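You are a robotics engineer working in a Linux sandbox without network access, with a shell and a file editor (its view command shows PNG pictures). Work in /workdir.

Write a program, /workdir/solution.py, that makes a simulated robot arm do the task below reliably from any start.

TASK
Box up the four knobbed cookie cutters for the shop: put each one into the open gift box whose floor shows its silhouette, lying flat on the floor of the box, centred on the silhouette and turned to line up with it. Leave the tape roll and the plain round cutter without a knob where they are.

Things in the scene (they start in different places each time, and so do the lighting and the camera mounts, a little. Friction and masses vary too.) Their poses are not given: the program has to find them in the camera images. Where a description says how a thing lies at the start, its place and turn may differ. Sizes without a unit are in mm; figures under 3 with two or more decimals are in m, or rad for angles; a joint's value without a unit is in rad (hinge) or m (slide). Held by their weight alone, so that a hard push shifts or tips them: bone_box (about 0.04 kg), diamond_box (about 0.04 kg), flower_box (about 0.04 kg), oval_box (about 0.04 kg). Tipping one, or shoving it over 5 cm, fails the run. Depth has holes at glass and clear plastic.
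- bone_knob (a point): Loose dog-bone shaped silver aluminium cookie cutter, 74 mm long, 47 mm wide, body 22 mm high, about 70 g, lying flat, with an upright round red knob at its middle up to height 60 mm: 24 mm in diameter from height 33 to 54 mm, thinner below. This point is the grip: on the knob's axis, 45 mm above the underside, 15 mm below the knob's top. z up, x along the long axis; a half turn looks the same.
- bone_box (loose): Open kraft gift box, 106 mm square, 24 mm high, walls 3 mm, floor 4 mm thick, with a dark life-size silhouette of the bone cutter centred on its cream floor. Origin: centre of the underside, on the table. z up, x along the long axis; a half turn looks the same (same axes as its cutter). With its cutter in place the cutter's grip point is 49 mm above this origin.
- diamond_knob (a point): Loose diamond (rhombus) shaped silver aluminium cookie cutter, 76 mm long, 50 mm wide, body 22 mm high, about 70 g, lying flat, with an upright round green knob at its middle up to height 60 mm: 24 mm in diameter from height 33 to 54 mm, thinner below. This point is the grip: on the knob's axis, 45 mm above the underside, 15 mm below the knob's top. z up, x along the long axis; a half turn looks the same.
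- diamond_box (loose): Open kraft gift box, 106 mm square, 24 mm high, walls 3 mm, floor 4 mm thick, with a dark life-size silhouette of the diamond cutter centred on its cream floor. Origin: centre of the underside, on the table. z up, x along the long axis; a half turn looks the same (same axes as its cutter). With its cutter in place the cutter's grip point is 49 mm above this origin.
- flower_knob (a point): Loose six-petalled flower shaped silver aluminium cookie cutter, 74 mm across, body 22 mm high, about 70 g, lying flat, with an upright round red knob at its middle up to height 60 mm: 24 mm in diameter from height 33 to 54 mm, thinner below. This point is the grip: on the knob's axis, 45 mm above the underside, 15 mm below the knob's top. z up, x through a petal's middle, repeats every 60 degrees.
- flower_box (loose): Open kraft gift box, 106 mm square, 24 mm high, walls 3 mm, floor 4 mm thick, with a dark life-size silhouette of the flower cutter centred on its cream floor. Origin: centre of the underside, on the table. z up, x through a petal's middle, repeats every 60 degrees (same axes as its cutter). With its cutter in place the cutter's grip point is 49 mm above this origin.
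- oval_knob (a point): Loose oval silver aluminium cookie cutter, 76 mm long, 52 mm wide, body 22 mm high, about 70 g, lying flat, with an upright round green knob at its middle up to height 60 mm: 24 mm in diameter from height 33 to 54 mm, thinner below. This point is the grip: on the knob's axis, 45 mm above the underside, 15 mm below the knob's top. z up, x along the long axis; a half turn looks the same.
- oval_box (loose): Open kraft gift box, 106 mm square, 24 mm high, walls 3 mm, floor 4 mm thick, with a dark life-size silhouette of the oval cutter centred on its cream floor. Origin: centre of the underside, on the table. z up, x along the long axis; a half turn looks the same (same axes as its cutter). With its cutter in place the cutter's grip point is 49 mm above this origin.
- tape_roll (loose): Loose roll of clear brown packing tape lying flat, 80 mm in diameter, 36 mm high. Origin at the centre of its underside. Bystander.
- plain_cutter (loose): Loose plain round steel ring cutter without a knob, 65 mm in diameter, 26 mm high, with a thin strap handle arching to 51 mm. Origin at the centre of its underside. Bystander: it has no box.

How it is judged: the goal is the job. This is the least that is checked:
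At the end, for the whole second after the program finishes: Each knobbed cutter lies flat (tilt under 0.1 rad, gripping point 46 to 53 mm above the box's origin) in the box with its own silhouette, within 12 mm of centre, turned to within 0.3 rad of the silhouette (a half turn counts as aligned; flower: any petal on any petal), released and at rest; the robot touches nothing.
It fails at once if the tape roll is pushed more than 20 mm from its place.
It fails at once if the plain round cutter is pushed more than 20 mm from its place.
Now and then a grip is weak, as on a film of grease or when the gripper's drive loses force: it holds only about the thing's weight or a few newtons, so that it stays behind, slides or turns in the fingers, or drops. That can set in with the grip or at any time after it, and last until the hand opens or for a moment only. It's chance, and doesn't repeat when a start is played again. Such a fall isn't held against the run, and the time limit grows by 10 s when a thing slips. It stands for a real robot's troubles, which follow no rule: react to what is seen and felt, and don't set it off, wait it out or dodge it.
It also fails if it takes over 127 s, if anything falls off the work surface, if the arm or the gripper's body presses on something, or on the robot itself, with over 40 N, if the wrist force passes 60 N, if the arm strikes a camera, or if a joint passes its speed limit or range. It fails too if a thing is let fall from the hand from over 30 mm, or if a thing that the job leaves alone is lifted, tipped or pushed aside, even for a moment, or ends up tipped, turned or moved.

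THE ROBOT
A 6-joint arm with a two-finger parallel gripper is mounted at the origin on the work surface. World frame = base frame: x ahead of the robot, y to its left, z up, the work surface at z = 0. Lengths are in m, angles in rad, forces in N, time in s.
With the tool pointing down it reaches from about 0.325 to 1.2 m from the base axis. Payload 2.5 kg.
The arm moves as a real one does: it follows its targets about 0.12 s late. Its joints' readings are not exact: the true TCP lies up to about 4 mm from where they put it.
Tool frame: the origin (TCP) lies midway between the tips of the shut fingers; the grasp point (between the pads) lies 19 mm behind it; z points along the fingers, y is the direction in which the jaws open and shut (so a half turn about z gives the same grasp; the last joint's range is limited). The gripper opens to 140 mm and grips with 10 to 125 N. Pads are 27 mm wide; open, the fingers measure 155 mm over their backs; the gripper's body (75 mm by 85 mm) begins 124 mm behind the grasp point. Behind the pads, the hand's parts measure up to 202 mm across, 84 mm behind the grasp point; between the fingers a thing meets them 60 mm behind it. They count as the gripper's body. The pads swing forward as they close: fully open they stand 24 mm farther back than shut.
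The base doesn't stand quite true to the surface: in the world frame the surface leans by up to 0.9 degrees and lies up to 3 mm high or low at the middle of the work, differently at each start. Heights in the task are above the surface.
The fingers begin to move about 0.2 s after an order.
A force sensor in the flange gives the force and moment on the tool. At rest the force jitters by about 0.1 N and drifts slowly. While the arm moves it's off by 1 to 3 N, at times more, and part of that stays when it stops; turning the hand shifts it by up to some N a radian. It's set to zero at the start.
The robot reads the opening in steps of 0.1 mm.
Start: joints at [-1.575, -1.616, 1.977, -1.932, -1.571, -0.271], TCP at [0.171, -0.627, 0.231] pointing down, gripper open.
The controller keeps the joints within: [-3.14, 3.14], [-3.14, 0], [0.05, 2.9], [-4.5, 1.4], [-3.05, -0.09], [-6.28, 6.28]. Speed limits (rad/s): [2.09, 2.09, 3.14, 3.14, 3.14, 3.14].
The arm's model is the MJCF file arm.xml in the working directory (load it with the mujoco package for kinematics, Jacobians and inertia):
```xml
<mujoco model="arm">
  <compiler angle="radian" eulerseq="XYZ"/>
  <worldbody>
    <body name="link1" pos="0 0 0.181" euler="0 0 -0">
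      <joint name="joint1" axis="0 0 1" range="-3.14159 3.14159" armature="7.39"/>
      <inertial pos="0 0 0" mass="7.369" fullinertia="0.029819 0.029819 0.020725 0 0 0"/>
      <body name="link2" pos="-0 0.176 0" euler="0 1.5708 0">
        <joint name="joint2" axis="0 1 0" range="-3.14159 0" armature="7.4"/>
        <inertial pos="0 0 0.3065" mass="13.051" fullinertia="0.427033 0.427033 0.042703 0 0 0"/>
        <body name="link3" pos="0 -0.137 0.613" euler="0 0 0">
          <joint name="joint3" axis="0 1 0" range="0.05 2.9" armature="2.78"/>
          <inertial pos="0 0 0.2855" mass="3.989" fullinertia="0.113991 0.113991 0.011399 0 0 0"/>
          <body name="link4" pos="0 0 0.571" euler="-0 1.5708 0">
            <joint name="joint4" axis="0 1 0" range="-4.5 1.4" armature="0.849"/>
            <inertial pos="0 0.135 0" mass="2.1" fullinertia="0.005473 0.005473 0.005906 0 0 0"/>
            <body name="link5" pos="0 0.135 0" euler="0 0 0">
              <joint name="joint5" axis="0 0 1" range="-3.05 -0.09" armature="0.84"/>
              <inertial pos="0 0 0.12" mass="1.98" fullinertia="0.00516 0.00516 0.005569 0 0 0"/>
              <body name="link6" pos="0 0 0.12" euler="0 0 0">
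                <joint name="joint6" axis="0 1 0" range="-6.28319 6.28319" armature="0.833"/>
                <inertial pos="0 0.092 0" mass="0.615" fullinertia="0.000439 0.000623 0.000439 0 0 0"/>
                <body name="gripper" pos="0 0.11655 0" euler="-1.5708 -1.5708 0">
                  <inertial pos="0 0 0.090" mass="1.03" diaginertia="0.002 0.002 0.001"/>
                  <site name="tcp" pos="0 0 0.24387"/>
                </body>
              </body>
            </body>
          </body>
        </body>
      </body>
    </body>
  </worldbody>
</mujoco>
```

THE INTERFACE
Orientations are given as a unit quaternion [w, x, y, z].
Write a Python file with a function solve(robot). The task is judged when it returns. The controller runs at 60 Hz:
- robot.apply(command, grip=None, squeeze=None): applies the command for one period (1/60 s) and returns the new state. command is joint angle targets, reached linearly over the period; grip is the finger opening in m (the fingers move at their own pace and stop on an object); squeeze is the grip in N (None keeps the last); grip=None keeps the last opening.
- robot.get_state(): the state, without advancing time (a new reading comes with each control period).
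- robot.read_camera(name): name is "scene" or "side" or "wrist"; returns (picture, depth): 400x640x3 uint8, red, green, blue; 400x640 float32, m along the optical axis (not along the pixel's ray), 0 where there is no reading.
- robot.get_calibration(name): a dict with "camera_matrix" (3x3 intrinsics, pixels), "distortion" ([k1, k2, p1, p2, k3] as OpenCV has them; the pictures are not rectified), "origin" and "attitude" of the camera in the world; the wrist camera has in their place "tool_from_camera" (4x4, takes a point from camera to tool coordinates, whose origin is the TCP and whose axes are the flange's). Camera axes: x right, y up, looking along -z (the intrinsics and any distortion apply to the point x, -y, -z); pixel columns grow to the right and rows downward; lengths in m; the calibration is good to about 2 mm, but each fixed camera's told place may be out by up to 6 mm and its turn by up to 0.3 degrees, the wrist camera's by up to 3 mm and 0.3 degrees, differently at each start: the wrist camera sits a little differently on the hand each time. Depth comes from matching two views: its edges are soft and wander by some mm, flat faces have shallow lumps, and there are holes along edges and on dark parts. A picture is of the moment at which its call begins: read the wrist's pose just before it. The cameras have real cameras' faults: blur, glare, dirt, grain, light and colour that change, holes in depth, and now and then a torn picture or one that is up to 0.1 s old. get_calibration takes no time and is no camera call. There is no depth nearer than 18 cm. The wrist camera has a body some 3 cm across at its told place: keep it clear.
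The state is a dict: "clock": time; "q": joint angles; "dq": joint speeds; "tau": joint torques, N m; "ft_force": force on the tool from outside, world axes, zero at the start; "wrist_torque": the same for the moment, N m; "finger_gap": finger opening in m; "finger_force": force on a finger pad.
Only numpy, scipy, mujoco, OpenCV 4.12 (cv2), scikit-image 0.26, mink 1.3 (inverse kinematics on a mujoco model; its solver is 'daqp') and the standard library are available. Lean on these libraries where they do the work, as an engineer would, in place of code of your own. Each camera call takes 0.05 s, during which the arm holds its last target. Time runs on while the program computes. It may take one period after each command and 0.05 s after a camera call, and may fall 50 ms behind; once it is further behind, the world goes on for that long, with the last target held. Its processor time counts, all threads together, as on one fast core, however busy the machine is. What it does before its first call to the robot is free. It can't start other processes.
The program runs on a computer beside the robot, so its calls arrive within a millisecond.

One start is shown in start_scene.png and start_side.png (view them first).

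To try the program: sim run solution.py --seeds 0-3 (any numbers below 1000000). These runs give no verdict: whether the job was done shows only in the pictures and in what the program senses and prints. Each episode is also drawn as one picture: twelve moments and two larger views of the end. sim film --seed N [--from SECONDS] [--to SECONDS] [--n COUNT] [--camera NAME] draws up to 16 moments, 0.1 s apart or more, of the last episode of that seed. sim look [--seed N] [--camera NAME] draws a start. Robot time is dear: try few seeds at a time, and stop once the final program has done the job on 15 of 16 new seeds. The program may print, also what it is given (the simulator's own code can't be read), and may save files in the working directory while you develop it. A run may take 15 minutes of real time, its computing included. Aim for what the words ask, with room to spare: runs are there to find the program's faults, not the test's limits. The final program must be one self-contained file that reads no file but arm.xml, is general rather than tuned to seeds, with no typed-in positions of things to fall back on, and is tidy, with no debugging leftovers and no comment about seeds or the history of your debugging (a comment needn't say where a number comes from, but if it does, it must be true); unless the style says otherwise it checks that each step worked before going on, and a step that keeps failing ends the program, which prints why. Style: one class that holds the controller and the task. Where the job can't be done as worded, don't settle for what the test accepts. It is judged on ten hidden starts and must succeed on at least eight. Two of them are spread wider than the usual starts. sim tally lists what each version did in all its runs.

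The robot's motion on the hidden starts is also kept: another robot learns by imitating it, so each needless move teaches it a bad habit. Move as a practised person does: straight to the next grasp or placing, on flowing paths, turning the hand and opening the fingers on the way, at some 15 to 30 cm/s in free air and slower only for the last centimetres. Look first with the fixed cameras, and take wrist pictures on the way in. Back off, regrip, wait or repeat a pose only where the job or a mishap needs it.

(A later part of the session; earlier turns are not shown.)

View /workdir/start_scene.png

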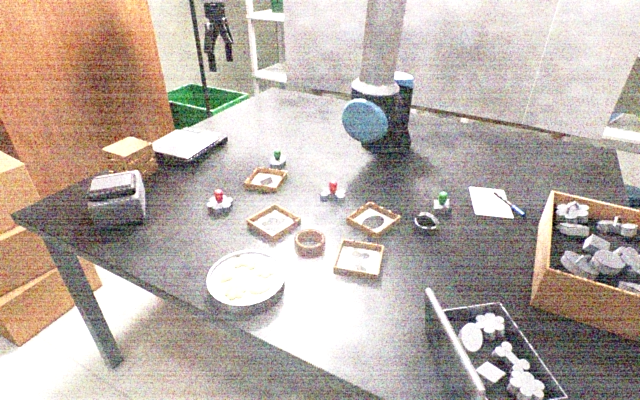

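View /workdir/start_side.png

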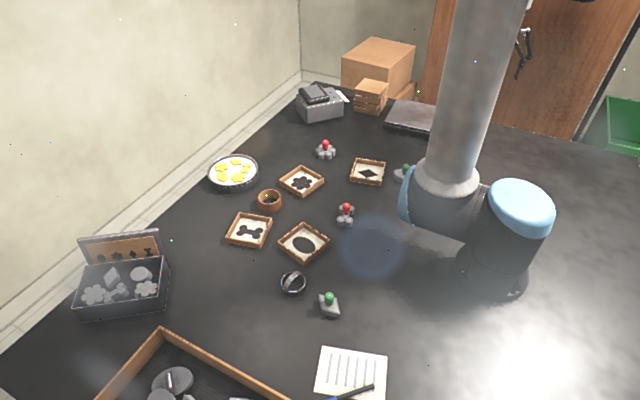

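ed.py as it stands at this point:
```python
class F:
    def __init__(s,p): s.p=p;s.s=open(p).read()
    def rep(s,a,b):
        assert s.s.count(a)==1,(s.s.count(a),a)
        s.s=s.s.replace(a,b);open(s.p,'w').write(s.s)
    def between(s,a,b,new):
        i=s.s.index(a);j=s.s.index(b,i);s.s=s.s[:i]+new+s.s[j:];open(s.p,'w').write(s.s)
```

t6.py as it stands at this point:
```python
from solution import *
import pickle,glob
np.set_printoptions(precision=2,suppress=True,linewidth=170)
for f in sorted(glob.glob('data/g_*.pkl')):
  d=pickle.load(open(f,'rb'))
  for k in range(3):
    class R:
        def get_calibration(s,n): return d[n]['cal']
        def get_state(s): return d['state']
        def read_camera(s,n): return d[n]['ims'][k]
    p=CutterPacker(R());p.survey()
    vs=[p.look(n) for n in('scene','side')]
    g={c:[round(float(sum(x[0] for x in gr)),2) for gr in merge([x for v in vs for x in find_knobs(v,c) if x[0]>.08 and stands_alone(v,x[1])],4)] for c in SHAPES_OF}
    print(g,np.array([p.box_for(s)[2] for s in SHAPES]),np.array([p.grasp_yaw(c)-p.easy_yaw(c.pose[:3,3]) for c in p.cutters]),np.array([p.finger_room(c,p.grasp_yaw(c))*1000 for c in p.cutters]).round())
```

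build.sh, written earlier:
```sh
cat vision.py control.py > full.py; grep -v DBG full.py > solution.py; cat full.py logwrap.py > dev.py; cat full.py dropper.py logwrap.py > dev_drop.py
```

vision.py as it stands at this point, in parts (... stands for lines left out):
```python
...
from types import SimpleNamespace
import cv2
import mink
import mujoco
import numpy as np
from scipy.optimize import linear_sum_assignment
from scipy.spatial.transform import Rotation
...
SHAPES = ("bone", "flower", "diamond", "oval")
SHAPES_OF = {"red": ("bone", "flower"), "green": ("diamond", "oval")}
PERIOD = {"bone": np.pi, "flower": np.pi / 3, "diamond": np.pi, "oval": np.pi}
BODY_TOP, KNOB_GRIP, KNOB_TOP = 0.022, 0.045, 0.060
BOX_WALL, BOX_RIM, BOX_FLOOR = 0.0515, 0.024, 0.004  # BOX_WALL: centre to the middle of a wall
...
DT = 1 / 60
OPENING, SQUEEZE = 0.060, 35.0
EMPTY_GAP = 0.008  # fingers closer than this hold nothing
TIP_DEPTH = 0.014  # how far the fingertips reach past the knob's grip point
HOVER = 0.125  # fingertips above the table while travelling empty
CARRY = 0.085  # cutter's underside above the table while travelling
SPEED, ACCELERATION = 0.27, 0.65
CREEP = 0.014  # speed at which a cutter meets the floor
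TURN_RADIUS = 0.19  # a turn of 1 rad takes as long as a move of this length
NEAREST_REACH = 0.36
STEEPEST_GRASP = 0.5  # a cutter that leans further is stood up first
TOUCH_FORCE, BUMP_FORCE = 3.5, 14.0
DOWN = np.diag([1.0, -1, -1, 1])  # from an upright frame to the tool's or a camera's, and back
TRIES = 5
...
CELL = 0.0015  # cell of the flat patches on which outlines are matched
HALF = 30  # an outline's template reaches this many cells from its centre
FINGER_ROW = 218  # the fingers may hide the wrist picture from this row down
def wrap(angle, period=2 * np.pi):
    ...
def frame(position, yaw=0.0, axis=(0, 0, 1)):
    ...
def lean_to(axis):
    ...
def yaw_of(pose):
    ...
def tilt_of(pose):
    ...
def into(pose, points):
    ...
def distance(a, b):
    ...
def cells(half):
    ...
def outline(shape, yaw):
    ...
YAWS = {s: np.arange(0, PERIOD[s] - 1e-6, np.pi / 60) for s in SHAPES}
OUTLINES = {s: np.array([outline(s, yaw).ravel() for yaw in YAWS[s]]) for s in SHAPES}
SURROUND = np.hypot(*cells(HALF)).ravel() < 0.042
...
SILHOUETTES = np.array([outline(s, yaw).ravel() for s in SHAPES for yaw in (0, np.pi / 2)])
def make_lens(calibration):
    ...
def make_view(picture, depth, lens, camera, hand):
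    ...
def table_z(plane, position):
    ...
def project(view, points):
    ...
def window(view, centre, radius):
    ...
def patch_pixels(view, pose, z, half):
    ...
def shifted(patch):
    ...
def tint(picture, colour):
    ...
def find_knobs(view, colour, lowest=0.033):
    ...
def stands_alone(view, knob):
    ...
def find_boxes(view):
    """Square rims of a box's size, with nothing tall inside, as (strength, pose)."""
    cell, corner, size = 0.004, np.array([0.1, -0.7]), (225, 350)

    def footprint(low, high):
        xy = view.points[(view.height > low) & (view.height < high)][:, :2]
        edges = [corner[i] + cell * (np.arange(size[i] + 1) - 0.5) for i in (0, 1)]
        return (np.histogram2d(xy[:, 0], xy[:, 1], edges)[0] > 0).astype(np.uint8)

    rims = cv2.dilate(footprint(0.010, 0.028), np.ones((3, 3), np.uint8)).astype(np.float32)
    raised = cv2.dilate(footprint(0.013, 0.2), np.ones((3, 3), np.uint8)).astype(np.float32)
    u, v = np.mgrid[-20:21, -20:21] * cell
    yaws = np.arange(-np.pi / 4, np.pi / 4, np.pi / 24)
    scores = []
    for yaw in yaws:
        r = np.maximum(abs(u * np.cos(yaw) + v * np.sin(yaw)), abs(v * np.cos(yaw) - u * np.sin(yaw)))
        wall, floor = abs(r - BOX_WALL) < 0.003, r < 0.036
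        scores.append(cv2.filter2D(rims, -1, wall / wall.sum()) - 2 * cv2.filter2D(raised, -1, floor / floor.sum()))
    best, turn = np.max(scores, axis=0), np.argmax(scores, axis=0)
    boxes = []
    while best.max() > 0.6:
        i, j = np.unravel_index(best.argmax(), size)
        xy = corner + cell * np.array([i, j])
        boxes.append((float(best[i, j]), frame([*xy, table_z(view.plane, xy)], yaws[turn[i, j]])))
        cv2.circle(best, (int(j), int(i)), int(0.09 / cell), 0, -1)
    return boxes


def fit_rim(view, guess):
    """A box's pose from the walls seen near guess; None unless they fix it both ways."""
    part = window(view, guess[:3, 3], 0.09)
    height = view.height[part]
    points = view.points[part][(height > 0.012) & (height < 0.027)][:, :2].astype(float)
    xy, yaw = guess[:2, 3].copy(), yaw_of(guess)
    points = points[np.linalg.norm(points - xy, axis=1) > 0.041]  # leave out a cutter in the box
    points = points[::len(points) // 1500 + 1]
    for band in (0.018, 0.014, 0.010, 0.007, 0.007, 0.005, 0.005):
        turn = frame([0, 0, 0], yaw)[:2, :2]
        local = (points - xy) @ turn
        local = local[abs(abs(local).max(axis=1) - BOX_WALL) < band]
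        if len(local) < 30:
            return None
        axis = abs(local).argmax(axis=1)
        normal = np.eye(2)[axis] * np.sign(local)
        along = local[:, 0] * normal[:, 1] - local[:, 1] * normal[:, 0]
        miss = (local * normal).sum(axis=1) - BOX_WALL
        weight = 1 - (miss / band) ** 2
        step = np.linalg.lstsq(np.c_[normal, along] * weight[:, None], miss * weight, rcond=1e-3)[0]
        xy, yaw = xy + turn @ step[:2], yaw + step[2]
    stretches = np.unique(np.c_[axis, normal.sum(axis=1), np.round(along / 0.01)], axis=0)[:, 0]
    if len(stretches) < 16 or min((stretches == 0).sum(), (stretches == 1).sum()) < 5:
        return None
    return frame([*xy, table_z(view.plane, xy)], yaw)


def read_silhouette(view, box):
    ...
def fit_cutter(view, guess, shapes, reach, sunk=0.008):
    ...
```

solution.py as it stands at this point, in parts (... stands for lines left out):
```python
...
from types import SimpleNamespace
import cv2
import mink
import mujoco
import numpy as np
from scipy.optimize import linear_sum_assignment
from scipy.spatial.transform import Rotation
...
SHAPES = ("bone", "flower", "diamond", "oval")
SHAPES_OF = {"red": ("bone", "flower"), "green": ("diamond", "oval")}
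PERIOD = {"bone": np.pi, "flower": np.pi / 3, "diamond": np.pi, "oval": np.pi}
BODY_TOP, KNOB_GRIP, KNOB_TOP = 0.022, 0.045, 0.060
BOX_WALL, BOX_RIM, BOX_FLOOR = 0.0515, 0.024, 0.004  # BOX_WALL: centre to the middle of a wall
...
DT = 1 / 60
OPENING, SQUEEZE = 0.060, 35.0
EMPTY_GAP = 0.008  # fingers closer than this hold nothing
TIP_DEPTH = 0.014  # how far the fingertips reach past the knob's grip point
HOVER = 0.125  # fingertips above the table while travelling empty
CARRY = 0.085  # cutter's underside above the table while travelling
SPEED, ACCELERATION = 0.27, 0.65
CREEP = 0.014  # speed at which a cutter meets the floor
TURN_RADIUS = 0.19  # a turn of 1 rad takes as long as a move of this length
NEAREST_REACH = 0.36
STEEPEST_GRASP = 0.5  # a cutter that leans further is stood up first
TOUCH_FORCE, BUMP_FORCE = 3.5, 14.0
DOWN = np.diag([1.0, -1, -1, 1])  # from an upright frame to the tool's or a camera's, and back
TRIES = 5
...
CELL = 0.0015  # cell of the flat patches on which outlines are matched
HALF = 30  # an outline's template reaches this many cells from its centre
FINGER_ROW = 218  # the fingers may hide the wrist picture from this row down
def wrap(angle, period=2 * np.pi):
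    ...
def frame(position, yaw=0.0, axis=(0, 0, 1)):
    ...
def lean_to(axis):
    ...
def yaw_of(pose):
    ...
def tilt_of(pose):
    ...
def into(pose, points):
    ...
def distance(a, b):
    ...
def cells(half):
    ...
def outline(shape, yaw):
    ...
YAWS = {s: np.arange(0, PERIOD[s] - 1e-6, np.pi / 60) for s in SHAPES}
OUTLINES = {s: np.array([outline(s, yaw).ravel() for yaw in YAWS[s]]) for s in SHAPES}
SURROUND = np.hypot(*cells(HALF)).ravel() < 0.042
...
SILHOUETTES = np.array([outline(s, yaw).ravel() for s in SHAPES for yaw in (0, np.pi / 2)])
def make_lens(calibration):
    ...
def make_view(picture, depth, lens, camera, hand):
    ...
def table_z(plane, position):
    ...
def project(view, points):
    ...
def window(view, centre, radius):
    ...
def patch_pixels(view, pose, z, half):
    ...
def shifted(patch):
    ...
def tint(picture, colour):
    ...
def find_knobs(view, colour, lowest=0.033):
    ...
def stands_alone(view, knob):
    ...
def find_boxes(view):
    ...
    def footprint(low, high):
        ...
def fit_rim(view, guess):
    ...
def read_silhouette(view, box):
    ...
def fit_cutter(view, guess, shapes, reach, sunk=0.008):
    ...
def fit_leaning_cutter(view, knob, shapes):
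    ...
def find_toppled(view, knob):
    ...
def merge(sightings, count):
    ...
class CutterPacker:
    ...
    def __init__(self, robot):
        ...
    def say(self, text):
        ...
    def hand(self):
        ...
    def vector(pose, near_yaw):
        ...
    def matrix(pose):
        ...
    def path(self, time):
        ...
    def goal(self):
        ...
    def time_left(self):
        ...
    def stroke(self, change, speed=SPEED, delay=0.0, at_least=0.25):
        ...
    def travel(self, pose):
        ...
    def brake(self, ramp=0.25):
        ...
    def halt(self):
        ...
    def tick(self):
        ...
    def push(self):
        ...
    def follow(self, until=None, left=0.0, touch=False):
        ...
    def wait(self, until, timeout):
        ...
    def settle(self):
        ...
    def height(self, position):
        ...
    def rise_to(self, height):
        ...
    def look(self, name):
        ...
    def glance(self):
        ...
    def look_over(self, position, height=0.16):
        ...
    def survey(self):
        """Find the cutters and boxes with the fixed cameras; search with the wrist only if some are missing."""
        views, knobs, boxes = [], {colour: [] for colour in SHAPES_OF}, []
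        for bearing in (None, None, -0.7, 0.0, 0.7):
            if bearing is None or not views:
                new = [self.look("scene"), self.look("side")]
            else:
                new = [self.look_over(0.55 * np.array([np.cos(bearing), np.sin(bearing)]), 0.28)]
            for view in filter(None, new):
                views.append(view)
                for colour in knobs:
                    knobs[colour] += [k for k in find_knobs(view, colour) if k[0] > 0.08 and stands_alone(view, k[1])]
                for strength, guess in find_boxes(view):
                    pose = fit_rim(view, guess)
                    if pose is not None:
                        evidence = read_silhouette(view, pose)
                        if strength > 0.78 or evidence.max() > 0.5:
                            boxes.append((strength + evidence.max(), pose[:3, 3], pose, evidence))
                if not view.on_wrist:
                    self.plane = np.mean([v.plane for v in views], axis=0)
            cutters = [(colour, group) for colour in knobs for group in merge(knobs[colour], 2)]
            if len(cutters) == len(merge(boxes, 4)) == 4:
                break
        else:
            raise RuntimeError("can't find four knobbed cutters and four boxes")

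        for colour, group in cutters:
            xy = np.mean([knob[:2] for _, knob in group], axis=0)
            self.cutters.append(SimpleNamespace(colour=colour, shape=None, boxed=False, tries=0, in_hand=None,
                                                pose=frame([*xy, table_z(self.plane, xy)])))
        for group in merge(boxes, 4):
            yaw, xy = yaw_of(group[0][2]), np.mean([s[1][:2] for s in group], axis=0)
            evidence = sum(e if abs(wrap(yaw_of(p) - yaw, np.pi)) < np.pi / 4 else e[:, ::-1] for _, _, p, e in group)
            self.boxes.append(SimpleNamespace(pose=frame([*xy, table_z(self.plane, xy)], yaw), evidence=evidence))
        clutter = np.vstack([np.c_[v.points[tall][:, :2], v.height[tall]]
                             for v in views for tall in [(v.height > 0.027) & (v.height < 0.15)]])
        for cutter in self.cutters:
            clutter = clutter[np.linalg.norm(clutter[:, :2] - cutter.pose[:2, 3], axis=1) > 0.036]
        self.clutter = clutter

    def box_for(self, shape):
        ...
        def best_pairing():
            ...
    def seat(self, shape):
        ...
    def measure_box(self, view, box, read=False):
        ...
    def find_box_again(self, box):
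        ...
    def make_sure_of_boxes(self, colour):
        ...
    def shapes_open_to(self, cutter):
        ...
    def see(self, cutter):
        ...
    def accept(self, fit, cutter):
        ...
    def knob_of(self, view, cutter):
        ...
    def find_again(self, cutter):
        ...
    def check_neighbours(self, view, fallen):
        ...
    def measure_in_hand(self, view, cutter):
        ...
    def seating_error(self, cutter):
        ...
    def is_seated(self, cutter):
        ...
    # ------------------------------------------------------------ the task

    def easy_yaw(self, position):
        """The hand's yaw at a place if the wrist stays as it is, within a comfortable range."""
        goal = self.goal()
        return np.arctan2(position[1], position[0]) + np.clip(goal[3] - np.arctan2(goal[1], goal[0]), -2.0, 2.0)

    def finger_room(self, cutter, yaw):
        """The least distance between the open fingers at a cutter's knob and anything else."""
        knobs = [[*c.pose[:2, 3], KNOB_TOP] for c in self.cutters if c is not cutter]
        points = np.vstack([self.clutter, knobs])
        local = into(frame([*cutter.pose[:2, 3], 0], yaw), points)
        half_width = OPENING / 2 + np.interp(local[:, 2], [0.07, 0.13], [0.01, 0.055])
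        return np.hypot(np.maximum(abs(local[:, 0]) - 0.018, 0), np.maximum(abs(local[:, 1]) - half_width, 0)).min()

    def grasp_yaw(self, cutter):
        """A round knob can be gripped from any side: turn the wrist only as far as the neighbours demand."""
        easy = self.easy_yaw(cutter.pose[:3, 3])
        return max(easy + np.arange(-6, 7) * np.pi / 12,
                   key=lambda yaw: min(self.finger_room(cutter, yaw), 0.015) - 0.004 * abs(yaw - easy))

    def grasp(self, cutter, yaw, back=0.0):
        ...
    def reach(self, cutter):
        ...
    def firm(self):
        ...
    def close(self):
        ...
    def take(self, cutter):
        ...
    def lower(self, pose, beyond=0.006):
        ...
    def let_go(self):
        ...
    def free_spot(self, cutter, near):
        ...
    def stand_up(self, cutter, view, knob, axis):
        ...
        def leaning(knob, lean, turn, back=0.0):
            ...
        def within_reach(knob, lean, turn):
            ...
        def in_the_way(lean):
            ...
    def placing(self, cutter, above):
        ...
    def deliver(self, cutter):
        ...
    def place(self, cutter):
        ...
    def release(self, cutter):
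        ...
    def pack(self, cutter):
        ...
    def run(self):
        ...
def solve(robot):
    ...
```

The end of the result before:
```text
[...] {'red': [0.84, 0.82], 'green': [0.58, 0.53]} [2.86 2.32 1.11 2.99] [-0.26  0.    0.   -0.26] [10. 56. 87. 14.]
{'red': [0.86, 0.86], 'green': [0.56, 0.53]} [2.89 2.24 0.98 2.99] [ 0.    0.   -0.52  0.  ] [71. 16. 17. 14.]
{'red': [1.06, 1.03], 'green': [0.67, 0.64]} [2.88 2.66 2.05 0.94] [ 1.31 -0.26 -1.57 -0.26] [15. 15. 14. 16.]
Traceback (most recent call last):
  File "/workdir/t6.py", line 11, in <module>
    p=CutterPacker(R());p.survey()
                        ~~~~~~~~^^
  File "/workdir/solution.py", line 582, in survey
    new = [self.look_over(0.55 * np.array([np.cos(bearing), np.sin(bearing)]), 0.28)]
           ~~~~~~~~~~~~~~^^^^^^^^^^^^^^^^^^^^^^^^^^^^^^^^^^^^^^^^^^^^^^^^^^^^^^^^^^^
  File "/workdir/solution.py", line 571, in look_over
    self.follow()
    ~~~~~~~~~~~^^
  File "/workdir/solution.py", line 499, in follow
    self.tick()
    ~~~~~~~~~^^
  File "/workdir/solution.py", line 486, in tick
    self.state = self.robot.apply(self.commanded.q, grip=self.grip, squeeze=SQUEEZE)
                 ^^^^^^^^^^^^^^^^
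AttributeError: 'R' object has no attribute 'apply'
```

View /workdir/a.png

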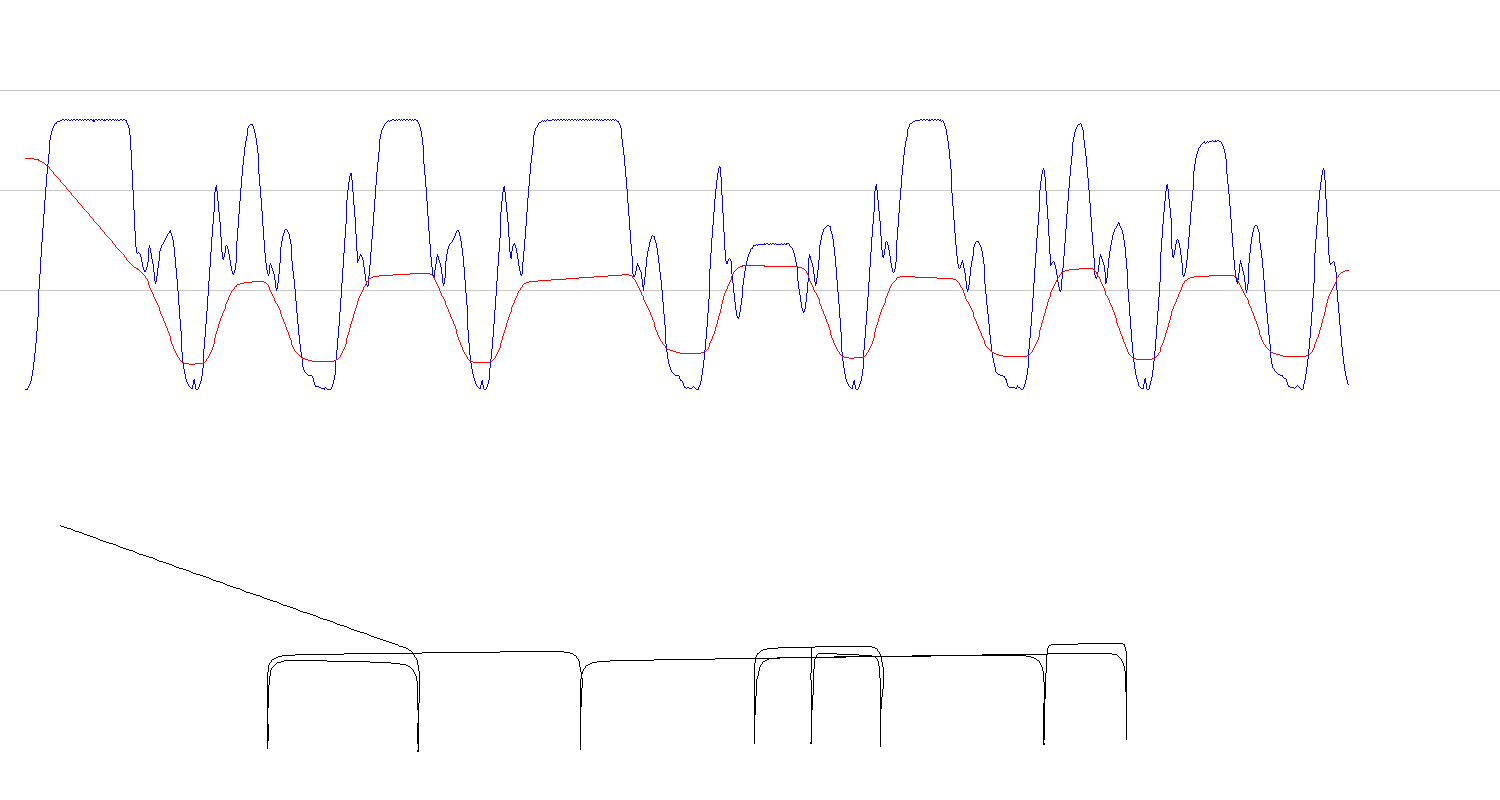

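```bash
cd /workdir; cat > t7.py <<'E'
from solution import *
import pickle,glob
np.set_printoptions(precision=3,suppress=True,linewidth=170)
for i,f in enumerate(sorted(glob.glob('data/g_*.pkl'))):
  d=pickle.load(open(f,'rb'))
  for k in range(3):
    o=''
    for n in('scene','side'):
        cal=d[n]['cal'];cam=np.eye(4);cam[:3,:3]=Rotation.from_quat(cal['attitude'],scalar_first=True).as_matrix();cam[:3,3]=cal['origin']
        v=make_view(*d[n]['ims'][k],make_lens(cal),cam,None)
        o+=' | '+' '.join(c[0]+''.join('%.2f%s '%(s,'' if stands_alone(v,p) else 'x') for j,(s,p) in enumerate(find_knobs(v,c)) if j<2 or (s>.08 and stands_alone(v,p))) for c in SHAPES_OF)
        for s,b in find_boxes(v):
            r=fit_rim(v,b);o+=' %.2f/%s'%(s,'--' if r is None else '%.1f'%read_silhouette(v,r).max())
    print(i,k,o)
E
OMP_NUM_THREADS=1 python t7.py
```

```text
0 0  | r0.42 0.39  g0.25 0.24  1.00/1.4 0.99/1.5 0.98/1.7 0.92/1.3 0.63/0.0 | r0.48 0.41  g0.34 0.27  1.00/2.1 1.00/1.7 0.98/1.5 0.96/1.2 0.62/-0.0
0 1  | r0.41 0.35  g0.25 0.25  1.00/1.3 1.00/1.5 0.99/1.6 0.90/1.3 | r0.49 0.40  g0.33 0.28  1.00/2.1 0.99/1.5 0.89/1.8 0.88/1.2 0.62/-0.0
0 2  | r0.45 0.38  g0.25 0.25  1.00/1.4 0.99/1.6 0.99/1.4 0.89/1.2 0.64/0.0 | r0.48 0.42  g0.30 0.28  1.00/1.5 1.00/1.7 0.99/2.1 0.94/1.2 0.62/-0.0
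1 0  | r0.57 0.54  g0.36 0.35  1.00/1.9 1.00/1.6 0.96/1.5 0.75/1.3 | r0.50 0.48  g0.32 0.28  1.00/1.8 0.93/1.2 0.93/1.8
1 1  | r0.57 0.56  g0.37 0.37  1.00/1.6 0.99/1.6 0.98/2.1 | r0.47 0.44  g0.33 0.27  1.00/1.7 0.99/1.7 0.99/1.1
1 2  | r0.58 0.58  g0.37 0.35  1.00/1.6 1.00/1.9 0.98/1.6 0.60/1.3 | r0.48 0.48  g0.34 0.27  1.00/1.7 0.97/1.2 0.88/1.7
2 0  | r0.38 0.36  g0.22 0.22  1.00/1.5 0.94/1.3 0.92/1.9 0.91/1.2 | r0.61 0.47  g0.37 0.33  1.00/2.6 1.00/2.6 1.00/1.8 0.88/1.6
2 1  | r0.38 0.36  g0.22 0.19  1.00/2.0 1.00/1.5 0.93/1.4 0.75/1.2 | r0.55 0.50  g0.38 0.32  1.00/2.4 1.00/2.5 1.00/1.9 0.72/--
2 2  | r0.39 0.35  g0.23 0.22  1.00/1.4 0.96/1.8 0.83/1.3 | r0.62 0.51  g0.35 0.34  1.00/2.5 1.00/1.8 0.94/2.6 0.63/1.5
3 0  | r0.57 0.54  g0.35 0.33  0.99/1.6 0.97/2.1 0.96/1.5 0.90/1.5 0.65/-0.0 | r0.50 0.42  g0.31 0.27  1.00/1.5 1.00/1.8 0.99/1.4 0.89/1.6 0.62/--
3 1  | r0.56 0.52  g0.34 0.32  0.98/2.1 0.98/1.6 0.96/1.5 0.92/1.5 0.65/-- | r0.52 0.43  g0.29 0.27  1.00/1.5 1.00/1.7 0.99/1.4 0.96/1.0
3 2  | r0.57 0.56  g0.36 0.34  1.00/1.8 0.99/1.9 0.97/1.5 0.94/1.6 0.64/-- | r0.51 0.43  g0.30 0.27  1.00/1.4 0.99/1.4 0.99/1.7 0.95/1.1
4 0  | r0.52 0.37  g0.16 0.14  1.00/0.0 1.00/1.5 0.99/1.2 0.86/0.9 | r0.52 0.37  g0.27 0.23  1.00/1.8 1.00/2.0 0.92/1.7 0.91/1.2
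4 1  | r0.52 0.34  g0.17 0.14  1.00/0.0 1.00/1.4 0.98/1.2 0.84/1.0 | r0.55 0.36  g0.28 0.25  1.00/1.7 1.00/2.0 0.96/1.6 0.74/1.1
4 2  | r0.49 0.36  g0.17 0.14  1.00/1.2 1.00/0.1 1.00/1.5 0.84/0.9 | r0.49 0.35  g0.27 0.26  1.00/1.6 1.00/1.8 0.99/1.6 0.65/1.2
5 0  | r0.56 0.48  g0.39 0.35  0.98/1.2 0.98/1.4 0.88/1.7 | r0.36 0.35  g0.20 0.16  1.00/1.3 1.00/1.3 0.96/0.7 0.82/0.8
5 1  | r0.56 0.56  g0.36 0.34  1.00/1.3 0.98/1.4 0.77/1.6 | r0.38 0.34  g0.21 0.17  1.00/1.3 1.00/1.3 0.99/0.7 0.66/0.6
5 2  | r0.59 0.53  g0.39 0.34  0.96/1.3 0.94/1.4 0.70/1.4 | r0.35 0.32  g0.19 0.18  1.00/1.3 0.97/1.3 0.93/0.7 0.69/0.7
6 0  | r0.55 0.54  g0.32 0.32  1.00/2.3 0.99/1.7 0.99/1.5 0.98/1.4 | r0.38 0.36  g0.34 0.20  1.00/1.5 1.00/1.2 0.98/1.2 0.82/1.0
6 1  | r0.56 0.54  g0.32 0.31  1.00/1.6 1.00/1.4 1.00/2.3 0.93/1.7 | r0.37 0.37  g0.33 0.26  1.00/1.5 1.00/1.2 0.99/1.2 0.94/0.9
6 2  | r0.57 0.55  g0.32 0.31  1.00/1.7 1.00/2.4 0.99/1.7 0.99/1.5 | r0.40 0.36  g0.32 0.25  1.00/1.5 1.00/1.2 0.98/1.2 0.94/1.0
7 0  | r0.38 0.30  g0.31 0.27  0.99/1.5 0.98/1.8 0.86/-0.0 0.81/0.9 | r0.58 0.55  g0.41 0.38  1.00/2.1 0.99/1.5 0.98/1.6 0.64/--
7 1  | r0.39 0.29  g0.28 0.25  0.99/1.7 0.99/1.4 0.82/-0.0 0.76/1.0 0.62/-- | r0.55 0.53  g0.38 0.36  1.00/1.6 1.00/2.1 1.00/1.7 0.75/1.7
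7 2  | r0.37 0.29  g0.27 0.25  1.00/1.8 0.99/1.5 0.93/0.9 0.81/-0.0 0.68/0.0 | r0.55 0.54  g0.37 0.36  1.00/1.6 1.00/1.9 0.92/1.6 0.61/--
8 0  | r0.52 0.50  g0.32 0.30  1.00/1.0 1.00/-0.0 0.95/1.4 0.89/1.2 0.69/0.0 | r0.48 0.43  g0.28 0.27  1.00/1.7 1.00/1.9 0.96/2.0 0.84/1.4
8 1  | r0.52 0.51  g0.32 0.30  1.00/-0.0 0.98/0.9 0.98/1.3 0.89/1.1 0.69/0.0 | r0.53 0.41  g0.29 0.27  1.00/1.3 0.99/1.7 0.96/1.9 0.91/1.9
8 2  | r0.55 0.51  g0.32 0.31  1.00/1.0 1.00/-0.0 0.99/1.5 0.96/1.2 0.65/0.0 | r0.51 0.42  g0.29 0.27  0.99/1.9 0.94/1.8 0.92/1.3 0.88/2.0
9 0  | r0.54 0.53  g0.36 0.24  1.00/1.0 1.00/1.7 0.99/1.7 0.96/1.8 0.62/0.0 | r0.49 0.44  g0.29 0.25  1.00/1.8 0.99/1.9 0.96/1.3 0.78/1.3
9 1  | r0.59 0.54  g0.36 0.26  1.00/1.7 0.96/1.0 0.96/1.8 0.96/1.8 0.61/0.0 | r0.49 0.44  g0.29 0.24  1.00/1.9 1.00/1.8 0.99/1.4 0.72/1.4
9 2  | r0.56 0.51  g0.32 0.24  1.00/1.7 0.93/1.7 0.92/0.9 0.80/1.8 0.62/0.0 | r0.48 0.43  g0.29 0.24  0.96/1.8 0.96/1.3 0.90/1.8 0.85/1.5
```

```bash
cd /workdir; python - <<'E'
from ed import F
c=F('control.py');v=F('vision.py')
v.rep("footprint(0.010, 0.028)","footprint(0.008, 0.028)")
v.rep("footprint(0.013, 0.2)","footprint(0.014, 0.2)")
v.rep("best.max() > 0.6:","best.max() > 0.5:")
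v.rep("(height > 0.012) & (height < 0.027)","(height > (0.012 if view.on_wrist else 0.009)) & (height < 0.027)")
c.between("                    pose = fit_rim(view, guess)\n","                if not view.on_wrist",'''                    rim = fit_rim(view, guess)
                    pose = guess if rim is None else rim
                    evidence = read_silhouette(view, pose)
                    if evidence.max() > 0.55 or (strength > 0.85 and rim is not None):
                        boxes.append((strength + evidence.max(), pose[:3, 3], pose, evidence))
''')
c.rep("(v.height > 0.027) & (v.height < 0.15)","(v.height > 0.029) & (v.height < 0.15)")
c.rep("axis=1) > 0.036]","axis=1) > 0.044]")
c.between("    def finger_room","    def grasp_yaw",'''    def finger_room(self, cutter, yaw):
        """The room between the open fingers at a cutter's knob and other things, stray depth points aside."""
        local = into(frame([*cutter.pose[:2, 3], 0], yaw), self.clutter)
        half_width = OPENING / 2 + np.interp(local[:, 2], [0.07, 0.13], [0.008, 0.055])
        room = np.hypot(np.maximum(abs(local[:, 0]) - 0.014, 0), np.maximum(abs(local[:, 1]) - half_width, 0))
        return np.sort(np.r_[room, np.ones(5)])[4]

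''')
c.rep("min(self.finger_room(cutter, yaw), 0.015) - 0.004 *","min(self.finger_room(cutter, yaw), 0.012) - 0.005 *")
c.rep("        self.clutter = clutter\n","        self.clutter = clutter[np.linalg.norm(clutter[:, :2], axis=1) < 1.0]\n")
E
sh build.sh; OMP_NUM_THREADS=1 python t7.py | sed 's/ r0[^g]*g[^ ]* [^ ]* //g'; OMP_NUM_THREADS=1 python t6.py
```

```text
0 0  | 1.00/1.4 1.00/1.5 0.99/1.7 0.98/1.3 0.66/-0.0 0.57/0.0 0.56/-0.0 0.53/0.0 0.53/0.0 0.52/-0.0 0.51/-- 0.50/0.1 | 1.00/2.1 1.00/1.7 0.99/1.2 0.98/1.4 0.63/-0.0 0.58/0.0 0.56/0.0 0.56/-- 0.52/0.0 0.51/--
0 1  | 1.00/1.6 1.00/1.4 1.00/1.5 0.98/1.2 0.66/-0.0 0.59/-- 0.57/0.0 0.54/-- 0.53/-- 0.53/0.0 0.50/-0.0 | 1.00/2.1 1.00/1.5 1.00/1.8 0.98/1.2 0.63/-0.0 0.62/0.0 0.60/0.1 0.58/0.0 0.51/0.0
0 2  | 1.00/1.7 1.00/1.5 1.00/1.5 0.96/1.2 0.66/0.0 0.61/-- 0.58/0.0 0.53/0.0 0.52/-- 0.51/0.0 0.51/0.0 | 1.00/2.0 1.00/1.5 1.00/1.8 0.98/1.2 0.63/-0.0 0.58/-- 0.56/0.0 0.55/0.0 0.53/0.0 0.51/0.1 0.51/--
1 0  | 1.00/2.0 1.00/1.6 0.98/1.6 0.90/1.3 0.56/0.1 0.55/0.1 0.53/-- 0.51/-- 0.51/0.1 | 1.00/1.7 1.00/1.2 0.98/1.7 0.62/-- 0.56/0.2 0.55/0.0 0.52/0.0 0.51/0.0
1 1  | 1.00/1.3 1.00/2.0 1.00/1.6 0.68/1.3 0.56/0.1 0.54/0.0 0.54/0.0 0.52/0.1 0.51/0.0 0.51/0.0 | 1.00/1.7 1.00/1.7 1.00/1.2 0.58/0.0 0.55/0.0 0.53/-0.0 0.53/0.0 0.52/--
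1 2  | 1.00/1.6 1.00/2.0 0.99/1.6 0.66/1.3 0.56/0.0 0.52/-- 0.52/-- 0.51/0.0 0.51/0.1 | 1.00/1.7 0.99/1.1 0.95/1.8 0.57/0.1 0.56/0.0 0.56/0.1 0.52/-- 0.50/0.0
2 0  | 1.00/1.4 1.00/1.5 0.97/2.0 0.93/1.2 0.58/0.0 0.52/0.0 0.51/-0.0 0.50/0.0 | 1.00/2.6 1.00/2.5 1.00/1.8 0.91/1.6 0.64/0.0 0.57/0.0 0.56/-- 0.55/-0.0 0.51/0.1
2 1  | 1.00/2.0 1.00/1.4 0.99/1.4 0.83/1.3 0.55/0.0 | 1.00/2.4 1.00/2.4 1.00/1.9 0.89/1.6 0.60/-0.0 0.54/0.0 0.51/--
2 2  | 1.00/1.5 0.98/1.9 0.88/1.4 0.68/1.2 0.53/0.0 0.52/-- 0.52/0.0 | 1.00/2.4 1.00/2.4 1.00/1.8 0.76/1.5 0.61/-0.0 0.52/0.0
3 0  | 1.00/1.7 1.00/2.0 0.98/1.4 0.98/1.5 0.68/-0.0 0.61/0.0 0.59/0.0 0.57/-- 0.56/-0.0 0.50/0.0 | 1.00/1.5 1.00/1.4 1.00/1.7 0.92/1.6 0.62/0.0 0.58/0.0 0.57/-0.0 0.56/-- 0.54/0.0 0.53/-- 0.53/-0.0 0.51/-0.0
3 1  | 0.99/1.5 0.99/2.2 0.99/1.7 0.99/1.5 0.69/-0.0 0.63/0.0 0.59/0.0 0.56/-0.0 0.56/0.1 0.55/-- | 1.00/1.5 1.00/1.4 1.00/1.7 0.99/1.2 0.67/0.0 0.62/-- 0.60/-- 0.59/-0.0 0.58/-- 0.54/0.0
3 2  | 1.00/1.7 1.00/1.9 0.99/1.5 0.96/1.6 0.67/-0.0 0.63/-- 0.59/0.0 0.56/0.0 0.56/-0.0 0.55/-0.0 0.53/0.0 | 1.00/1.5 1.00/1.4 1.00/1.8 0.98/1.5 0.60/0.0 0.59/-- 0.58/-0.0 0.56/0.0 0.54/-- 0.50/0.0
4 0  | 1.00/1.2 1.00/0.1 1.00/1.5 0.92/0.9 0.53/0.0 | 1.00/1.8 1.00/2.0 0.99/1.2 0.93/1.7 0.60/0.0 0.56/-0.0 0.55/0.0 0.53/0.0 0.51/--
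4 1  | 1.00/0.1 1.00/1.5 0.98/1.2 0.92/0.9 0.56/0.2 0.51/0.0 | 1.00/1.7 1.00/1.9 0.99/1.6 0.88/1.1 0.63/0.0 0.59/0.0 0.57/0.1 0.53/-- 0.52/--
4 2  | 1.00/1.2 1.00/0.1 1.00/1.5 0.93/0.9 0.55/0.0 0.51/0.4 0.50/-0.0 | 1.00/1.7 1.00/1.8 1.00/1.6 0.87/1.0 0.62/0.0 0.56/0.0 0.55/-- 0.53/0.0 0.51/0.0
5 0  | 1.00/1.7 1.00/1.4 0.99/1.2 0.58/0.0 0.55/0.0 0.54/-- 0.53/0.0 0.51/-- | 1.00/1.3 1.00/1.3 0.98/0.7 0.93/0.9 0.58/0.0 0.51/0.1 0.51/0.0 0.51/-0.0 0.51/--
5 1  | 1.00/1.3 0.99/1.4 0.93/1.6 0.60/0.0 0.58/1.7 0.56/0.1 | 1.00/1.3 1.00/1.3 1.00/0.7 0.83/0.8 0.51/0.0
5 2  | 1.00/1.3 0.98/1.4 0.88/1.6 0.58/0.0 0.53/0.0 0.52/0.1 | 1.00/1.3 1.00/1.3 1.00/0.7 0.81/0.9
6 0  | 1.00/1.6 1.00/1.3 1.00/2.4 0.99/1.6 0.66/0.1 0.56/-0.0 0.53/0.0 | 1.00/1.5 1.00/1.2 0.98/1.3 0.91/1.0 0.59/0.0 0.55/0.1 0.54/0.0 0.53/-- 0.52/-- 0.51/0.0
6 1  | 1.00/1.6 1.00/1.4 1.00/2.4 0.99/1.8 0.59/-0.0 0.56/0.1 0.55/0.0 0.52/0.1 0.52/0.0 0.50/-- | 1.00/1.5 1.00/1.2 1.00/1.2 0.98/0.9 0.60/0.0 0.56/0.1 0.54/0.0 0.53/0.0
6 2  | 1.00/1.6 1.00/1.4 1.00/1.7 1.00/2.4 0.66/0.1 0.54/0.1 0.54/-- | 1.00/1.5 1.00/1.2 1.00/1.2 0.96/1.0 0.57/0.0 0.54/0.0 0.53/0.1 0.52/0.0
7 0  | 1.00/1.8 0.99/1.5 0.92/0.9 0.88/-0.0 0.66/0.0 0.61/-0.0 0.61/-- 0.54/0.2 0.53/0.1 0.51/0.0 0.51/-0.0 | 1.00/1.5 1.00/2.1 1.00/1.5 0.80/1.4 0.59/0.1 0.58/0.0 0.55/0.0 0.55/0.0
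7 1  | 1.00/1.4 0.99/1.7 0.90/-0.0 0.84/0.9 0.67/-- 0.63/0.0 0.61/-0.0 0.57/0.2 0.55/0.0 0.54/0.0 0.51/0.0 | 1.00/1.6 1.00/2.2 1.00/1.7 0.89/1.5 0.60/0.1 0.59/0.1 0.59/0.2 0.55/0.0 0.55/--
7 2  | 1.00/1.8 0.99/1.5 0.98/0.9 0.87/-0.0 0.74/0.0 0.62/-0.0 0.61/-- 0.58/0.1 0.55/0.3 0.55/0.0 0.52/0.0 | 1.00/1.6 1.00/1.9 0.99/1.6 0.82/1.4 0.60/0.1 0.57/0.0 0.57/0.1 0.56/-- 0.52/0.0 0.51/0.0
8 0  | 1.00/1.0 1.00/-0.0 0.99/1.5 0.95/1.1 0.72/0.0 0.59/0.0 0.57/0.0 0.52/0.0 0.51/0.0 0.51/-0.0 | 1.00/1.7 1.00/1.9 0.98/1.9 0.94/1.4 0.61/-0.0 0.60/-0.0 0.54/0.0 0.51/0.0
8 1  | 1.00/0.9 1.00/-0.0 0.99/1.3 0.92/1.1 0.71/0.0 0.60/0.0 0.58/0.0 0.50/-0.0 | 1.00/2.0 1.00/1.4 0.99/1.7 0.95/2.0 0.62/0.0 0.59/-0.0 0.57/0.0
8 2  | 1.00/1.0 1.00/1.5 1.00/-0.0 0.99/1.2 0.72/0.0 0.66/0.0 0.55/0.0 0.52/-0.0 0.52/-- 0.50/0.1 | 1.00/1.8 0.97/1.7 0.96/2.0 0.96/1.3 0.62/0.0 0.61/-0.0 0.53/0.0 0.52/-0.0 0.52/--
9 0  | 1.00/1.0 1.00/1.7 0.99/1.7 0.98/1.8 0.70/0.0 0.51/-0.0 0.51/-0.0 | 1.00/1.9 1.00/1.8 0.99/1.3 0.93/1.2 0.56/0.0 0.55/0.0 0.54/0.1 0.53/0.0 0.52/0.0
9 1  | 1.00/1.8 0.99/1.1 0.99/1.8 0.98/1.8 0.69/0.0 0.53/-0.0 0.53/0.0 | 1.00/1.9 1.00/1.8 1.00/1.4 0.86/1.4 0.62/0.0 0.55/0.0 0.55/-0.0 0.51/0.0 0.51/--
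9 2  | 1.00/1.7 0.98/0.9 0.97/1.7 0.89/1.8 0.66/0.0 0.53/0.0 0.52/-0.0 0.51/-0.0 | 1.00/1.3 0.99/1.8 0.92/1.8 0.85/1.4 0.58/0.0 0.58/-0.0 0.56/0.0 0.53/0.0 0.52/0.0
{'red': [0.86, 0.84], 'green': [0.58, 0.52]} [2.83 2.3  1.19 3.08] [0. 0. 0. 0.] [ 82. 117.  98.  89.]
{'red': [0.84, 0.82], 'green': [0.58, 0.53]} [2.82 2.4  1.01 2.94] [0. 0. 0. 0.] [ 83. 119.  95.  92.]
{'red': [0.86, 0.86], 'green': [0.56, 0.53]} [3.02 2.31 0.97 2.98] [0. 0. 0. 0.] [ 84. 120.  95.  92.]
{'red': [1.06, 1.03], 'green': [0.67, 0.64]} [2.81 2.66 2.04 0.97] [0. 0. 0. 0.] [231. 129. 126.  72.]
{'red': [1.04, 1.01], 'green': [0.7, 0.64]} [2.84 2.68 1.73 1.  ] [0. 0. 0. 0.] [147. 232. 131.  73.]
{'red': [1.06, 1.06], 'green': [0.7, 0.62]} [2.75 2.69 2.05 0.99] [0. 0. 0. 0.] [234. 142. 125.  30.]
{'red': [0.98, 0.84], 'green': [0.59, 0.56]} [2.8  2.31 2.77 3.92] [0. 0. 0. 0.] [ 19. 107.  64. 158.]
{'red': [0.93, 0.85], 'green': [0.57, 0.54]} [2.87 2.34 2.59 3.77] [0. 0. 0. 0.] [ 23. 109.  33. 158.]
{'red': [1.01, 0.86], 'green': [0.57, 0.56]} [2.75 2.27 2.54 3.72] [0. 0. 0. 0.] [196. 109.  26. 160.]
{'red': [1.04, 0.99], 'green': [0.66, 0.6]} [3.12 2.6  1.71 2.2 ] [0. 0. 0. 0.] [ 56.  46. 127.  93.]
{'red': [1.04, 1.0], 'green': [0.63, 0.59]} [3.12 2.85 1.75 1.91] [0. 0. 0. 0.] [63. 48. 30. 89.]
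{'red': [1.07, 0.98], 'green': [0.65, 0.61]} [3.06 2.62 1.83 2.06] [0. 0. 0. 0.] [ 63.  43. 125.  92.]
{'red': [1.04, 0.74], 'green': [0.41, 0.4]} [2.11 1.57 1.94 2.43] [0. 0. 0. 0.] [113. 158. 116. 112.]
{'red': [1.06, 0.7], 'green': [0.42, 0.42]} [2.   1.5  1.83 2.37] [0. 0. 0. 0.] [110. 156. 116. 110.]
{'red': [0.98, 0.71], 'green': [0.44, 0.4]} [1.93 1.36 1.86 2.39] [0. 0. 0. 0.] [110. 160. 111. 118.]
{'red': [0.91, 0.83], 'green': [0.55, 0.55]} [1.26 1.06 0.98 2.22] [0. 0. 0. 0.] [129.  94.  81. 152.]
{'red': [0.94, 0.9], 'green': [0.55, 0.53]} [2.99 0.99 1.02 2.15] [0. 0. 0. 0.] [103. 128. 152.  90.]
{'red': [0.94, 0.85], 'green': [0.58, 0.53]} [1.29 1.11 1.02 2.12] [0. 0. 0. 0.] [ 99. 125. 154.  79.]
{'red': [0.94, 0.9], 'green': [0.66, 0.52]} [3.14 1.65 1.4  2.99] [0. 0. 0. 0.] [196.  86.  63. 106.]
{'red': [0.93, 0.92], 'green': [0.66, 0.57]} [3.11 1.57 1.44 2.91] [0. 0. 0. 0.] [199.  79.  63. 100.]
{'red': [0.97, 0.91], 'green': [0.64, 0.57]} [3.04 1.57 1.41 2.98] [0. 0. 0. 0.] [201.  87.  66. 121.]
{'red': [0.93, 0.88], 'green': [0.71, 0.65]} [2.98 1.62 2.28 1.59] [0. 0. 0. 0.] [137.  54. 142.  34.]
{'red': [0.92, 0.84], 'green': [0.66, 0.61]} [3.08 1.7  2.26 1.74] [0. 0. 0. 0.] [136.  54. 147.  35.]
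{'red': [0.92, 0.82], 'green': [0.64, 0.61]} [3.08 1.48 2.33 1.61] [0. 0. 0. 0.] [135.  54. 135.  37.]
{'red': [0.99, 0.95], 'green': [0.58, 0.58]} [3.04 2.6  0.72 1.93] [0. 0. 0. 0.] [15. 76. 67. 33.]
{'red': [1.05, 0.92], 'green': [0.59, 0.59]} [3.08 2.5  0.75 1.74] [0. 0. 0. 0.] [184.  76. 201.  65.]
{'red': [1.06, 0.93], 'green': [0.61, 0.59]} [3.21 2.45 0.7  1.87] [0. 0. 0. 0.] [184.  71. 205.  65.]
{'red': [1.04, 0.97], 'green': [0.65, 0.49]} [2.27 2.52 1.63 2.83] [0. 0. 0. 0.] [125. 138.  54.  70.]
{'red': [1.08, 0.99], 'green': [0.65, 0.5]} [2.49 2.6  1.82 2.78] [0. 0. 0. 0.] [128. 135.  54.  71.]
{'red': [1.05, 0.94], 'green': [0.61, 0.48]} [2.35 2.54 1.73 2.75] [0. 0. 0. 0.] [130. 136.  56.  73.]
```

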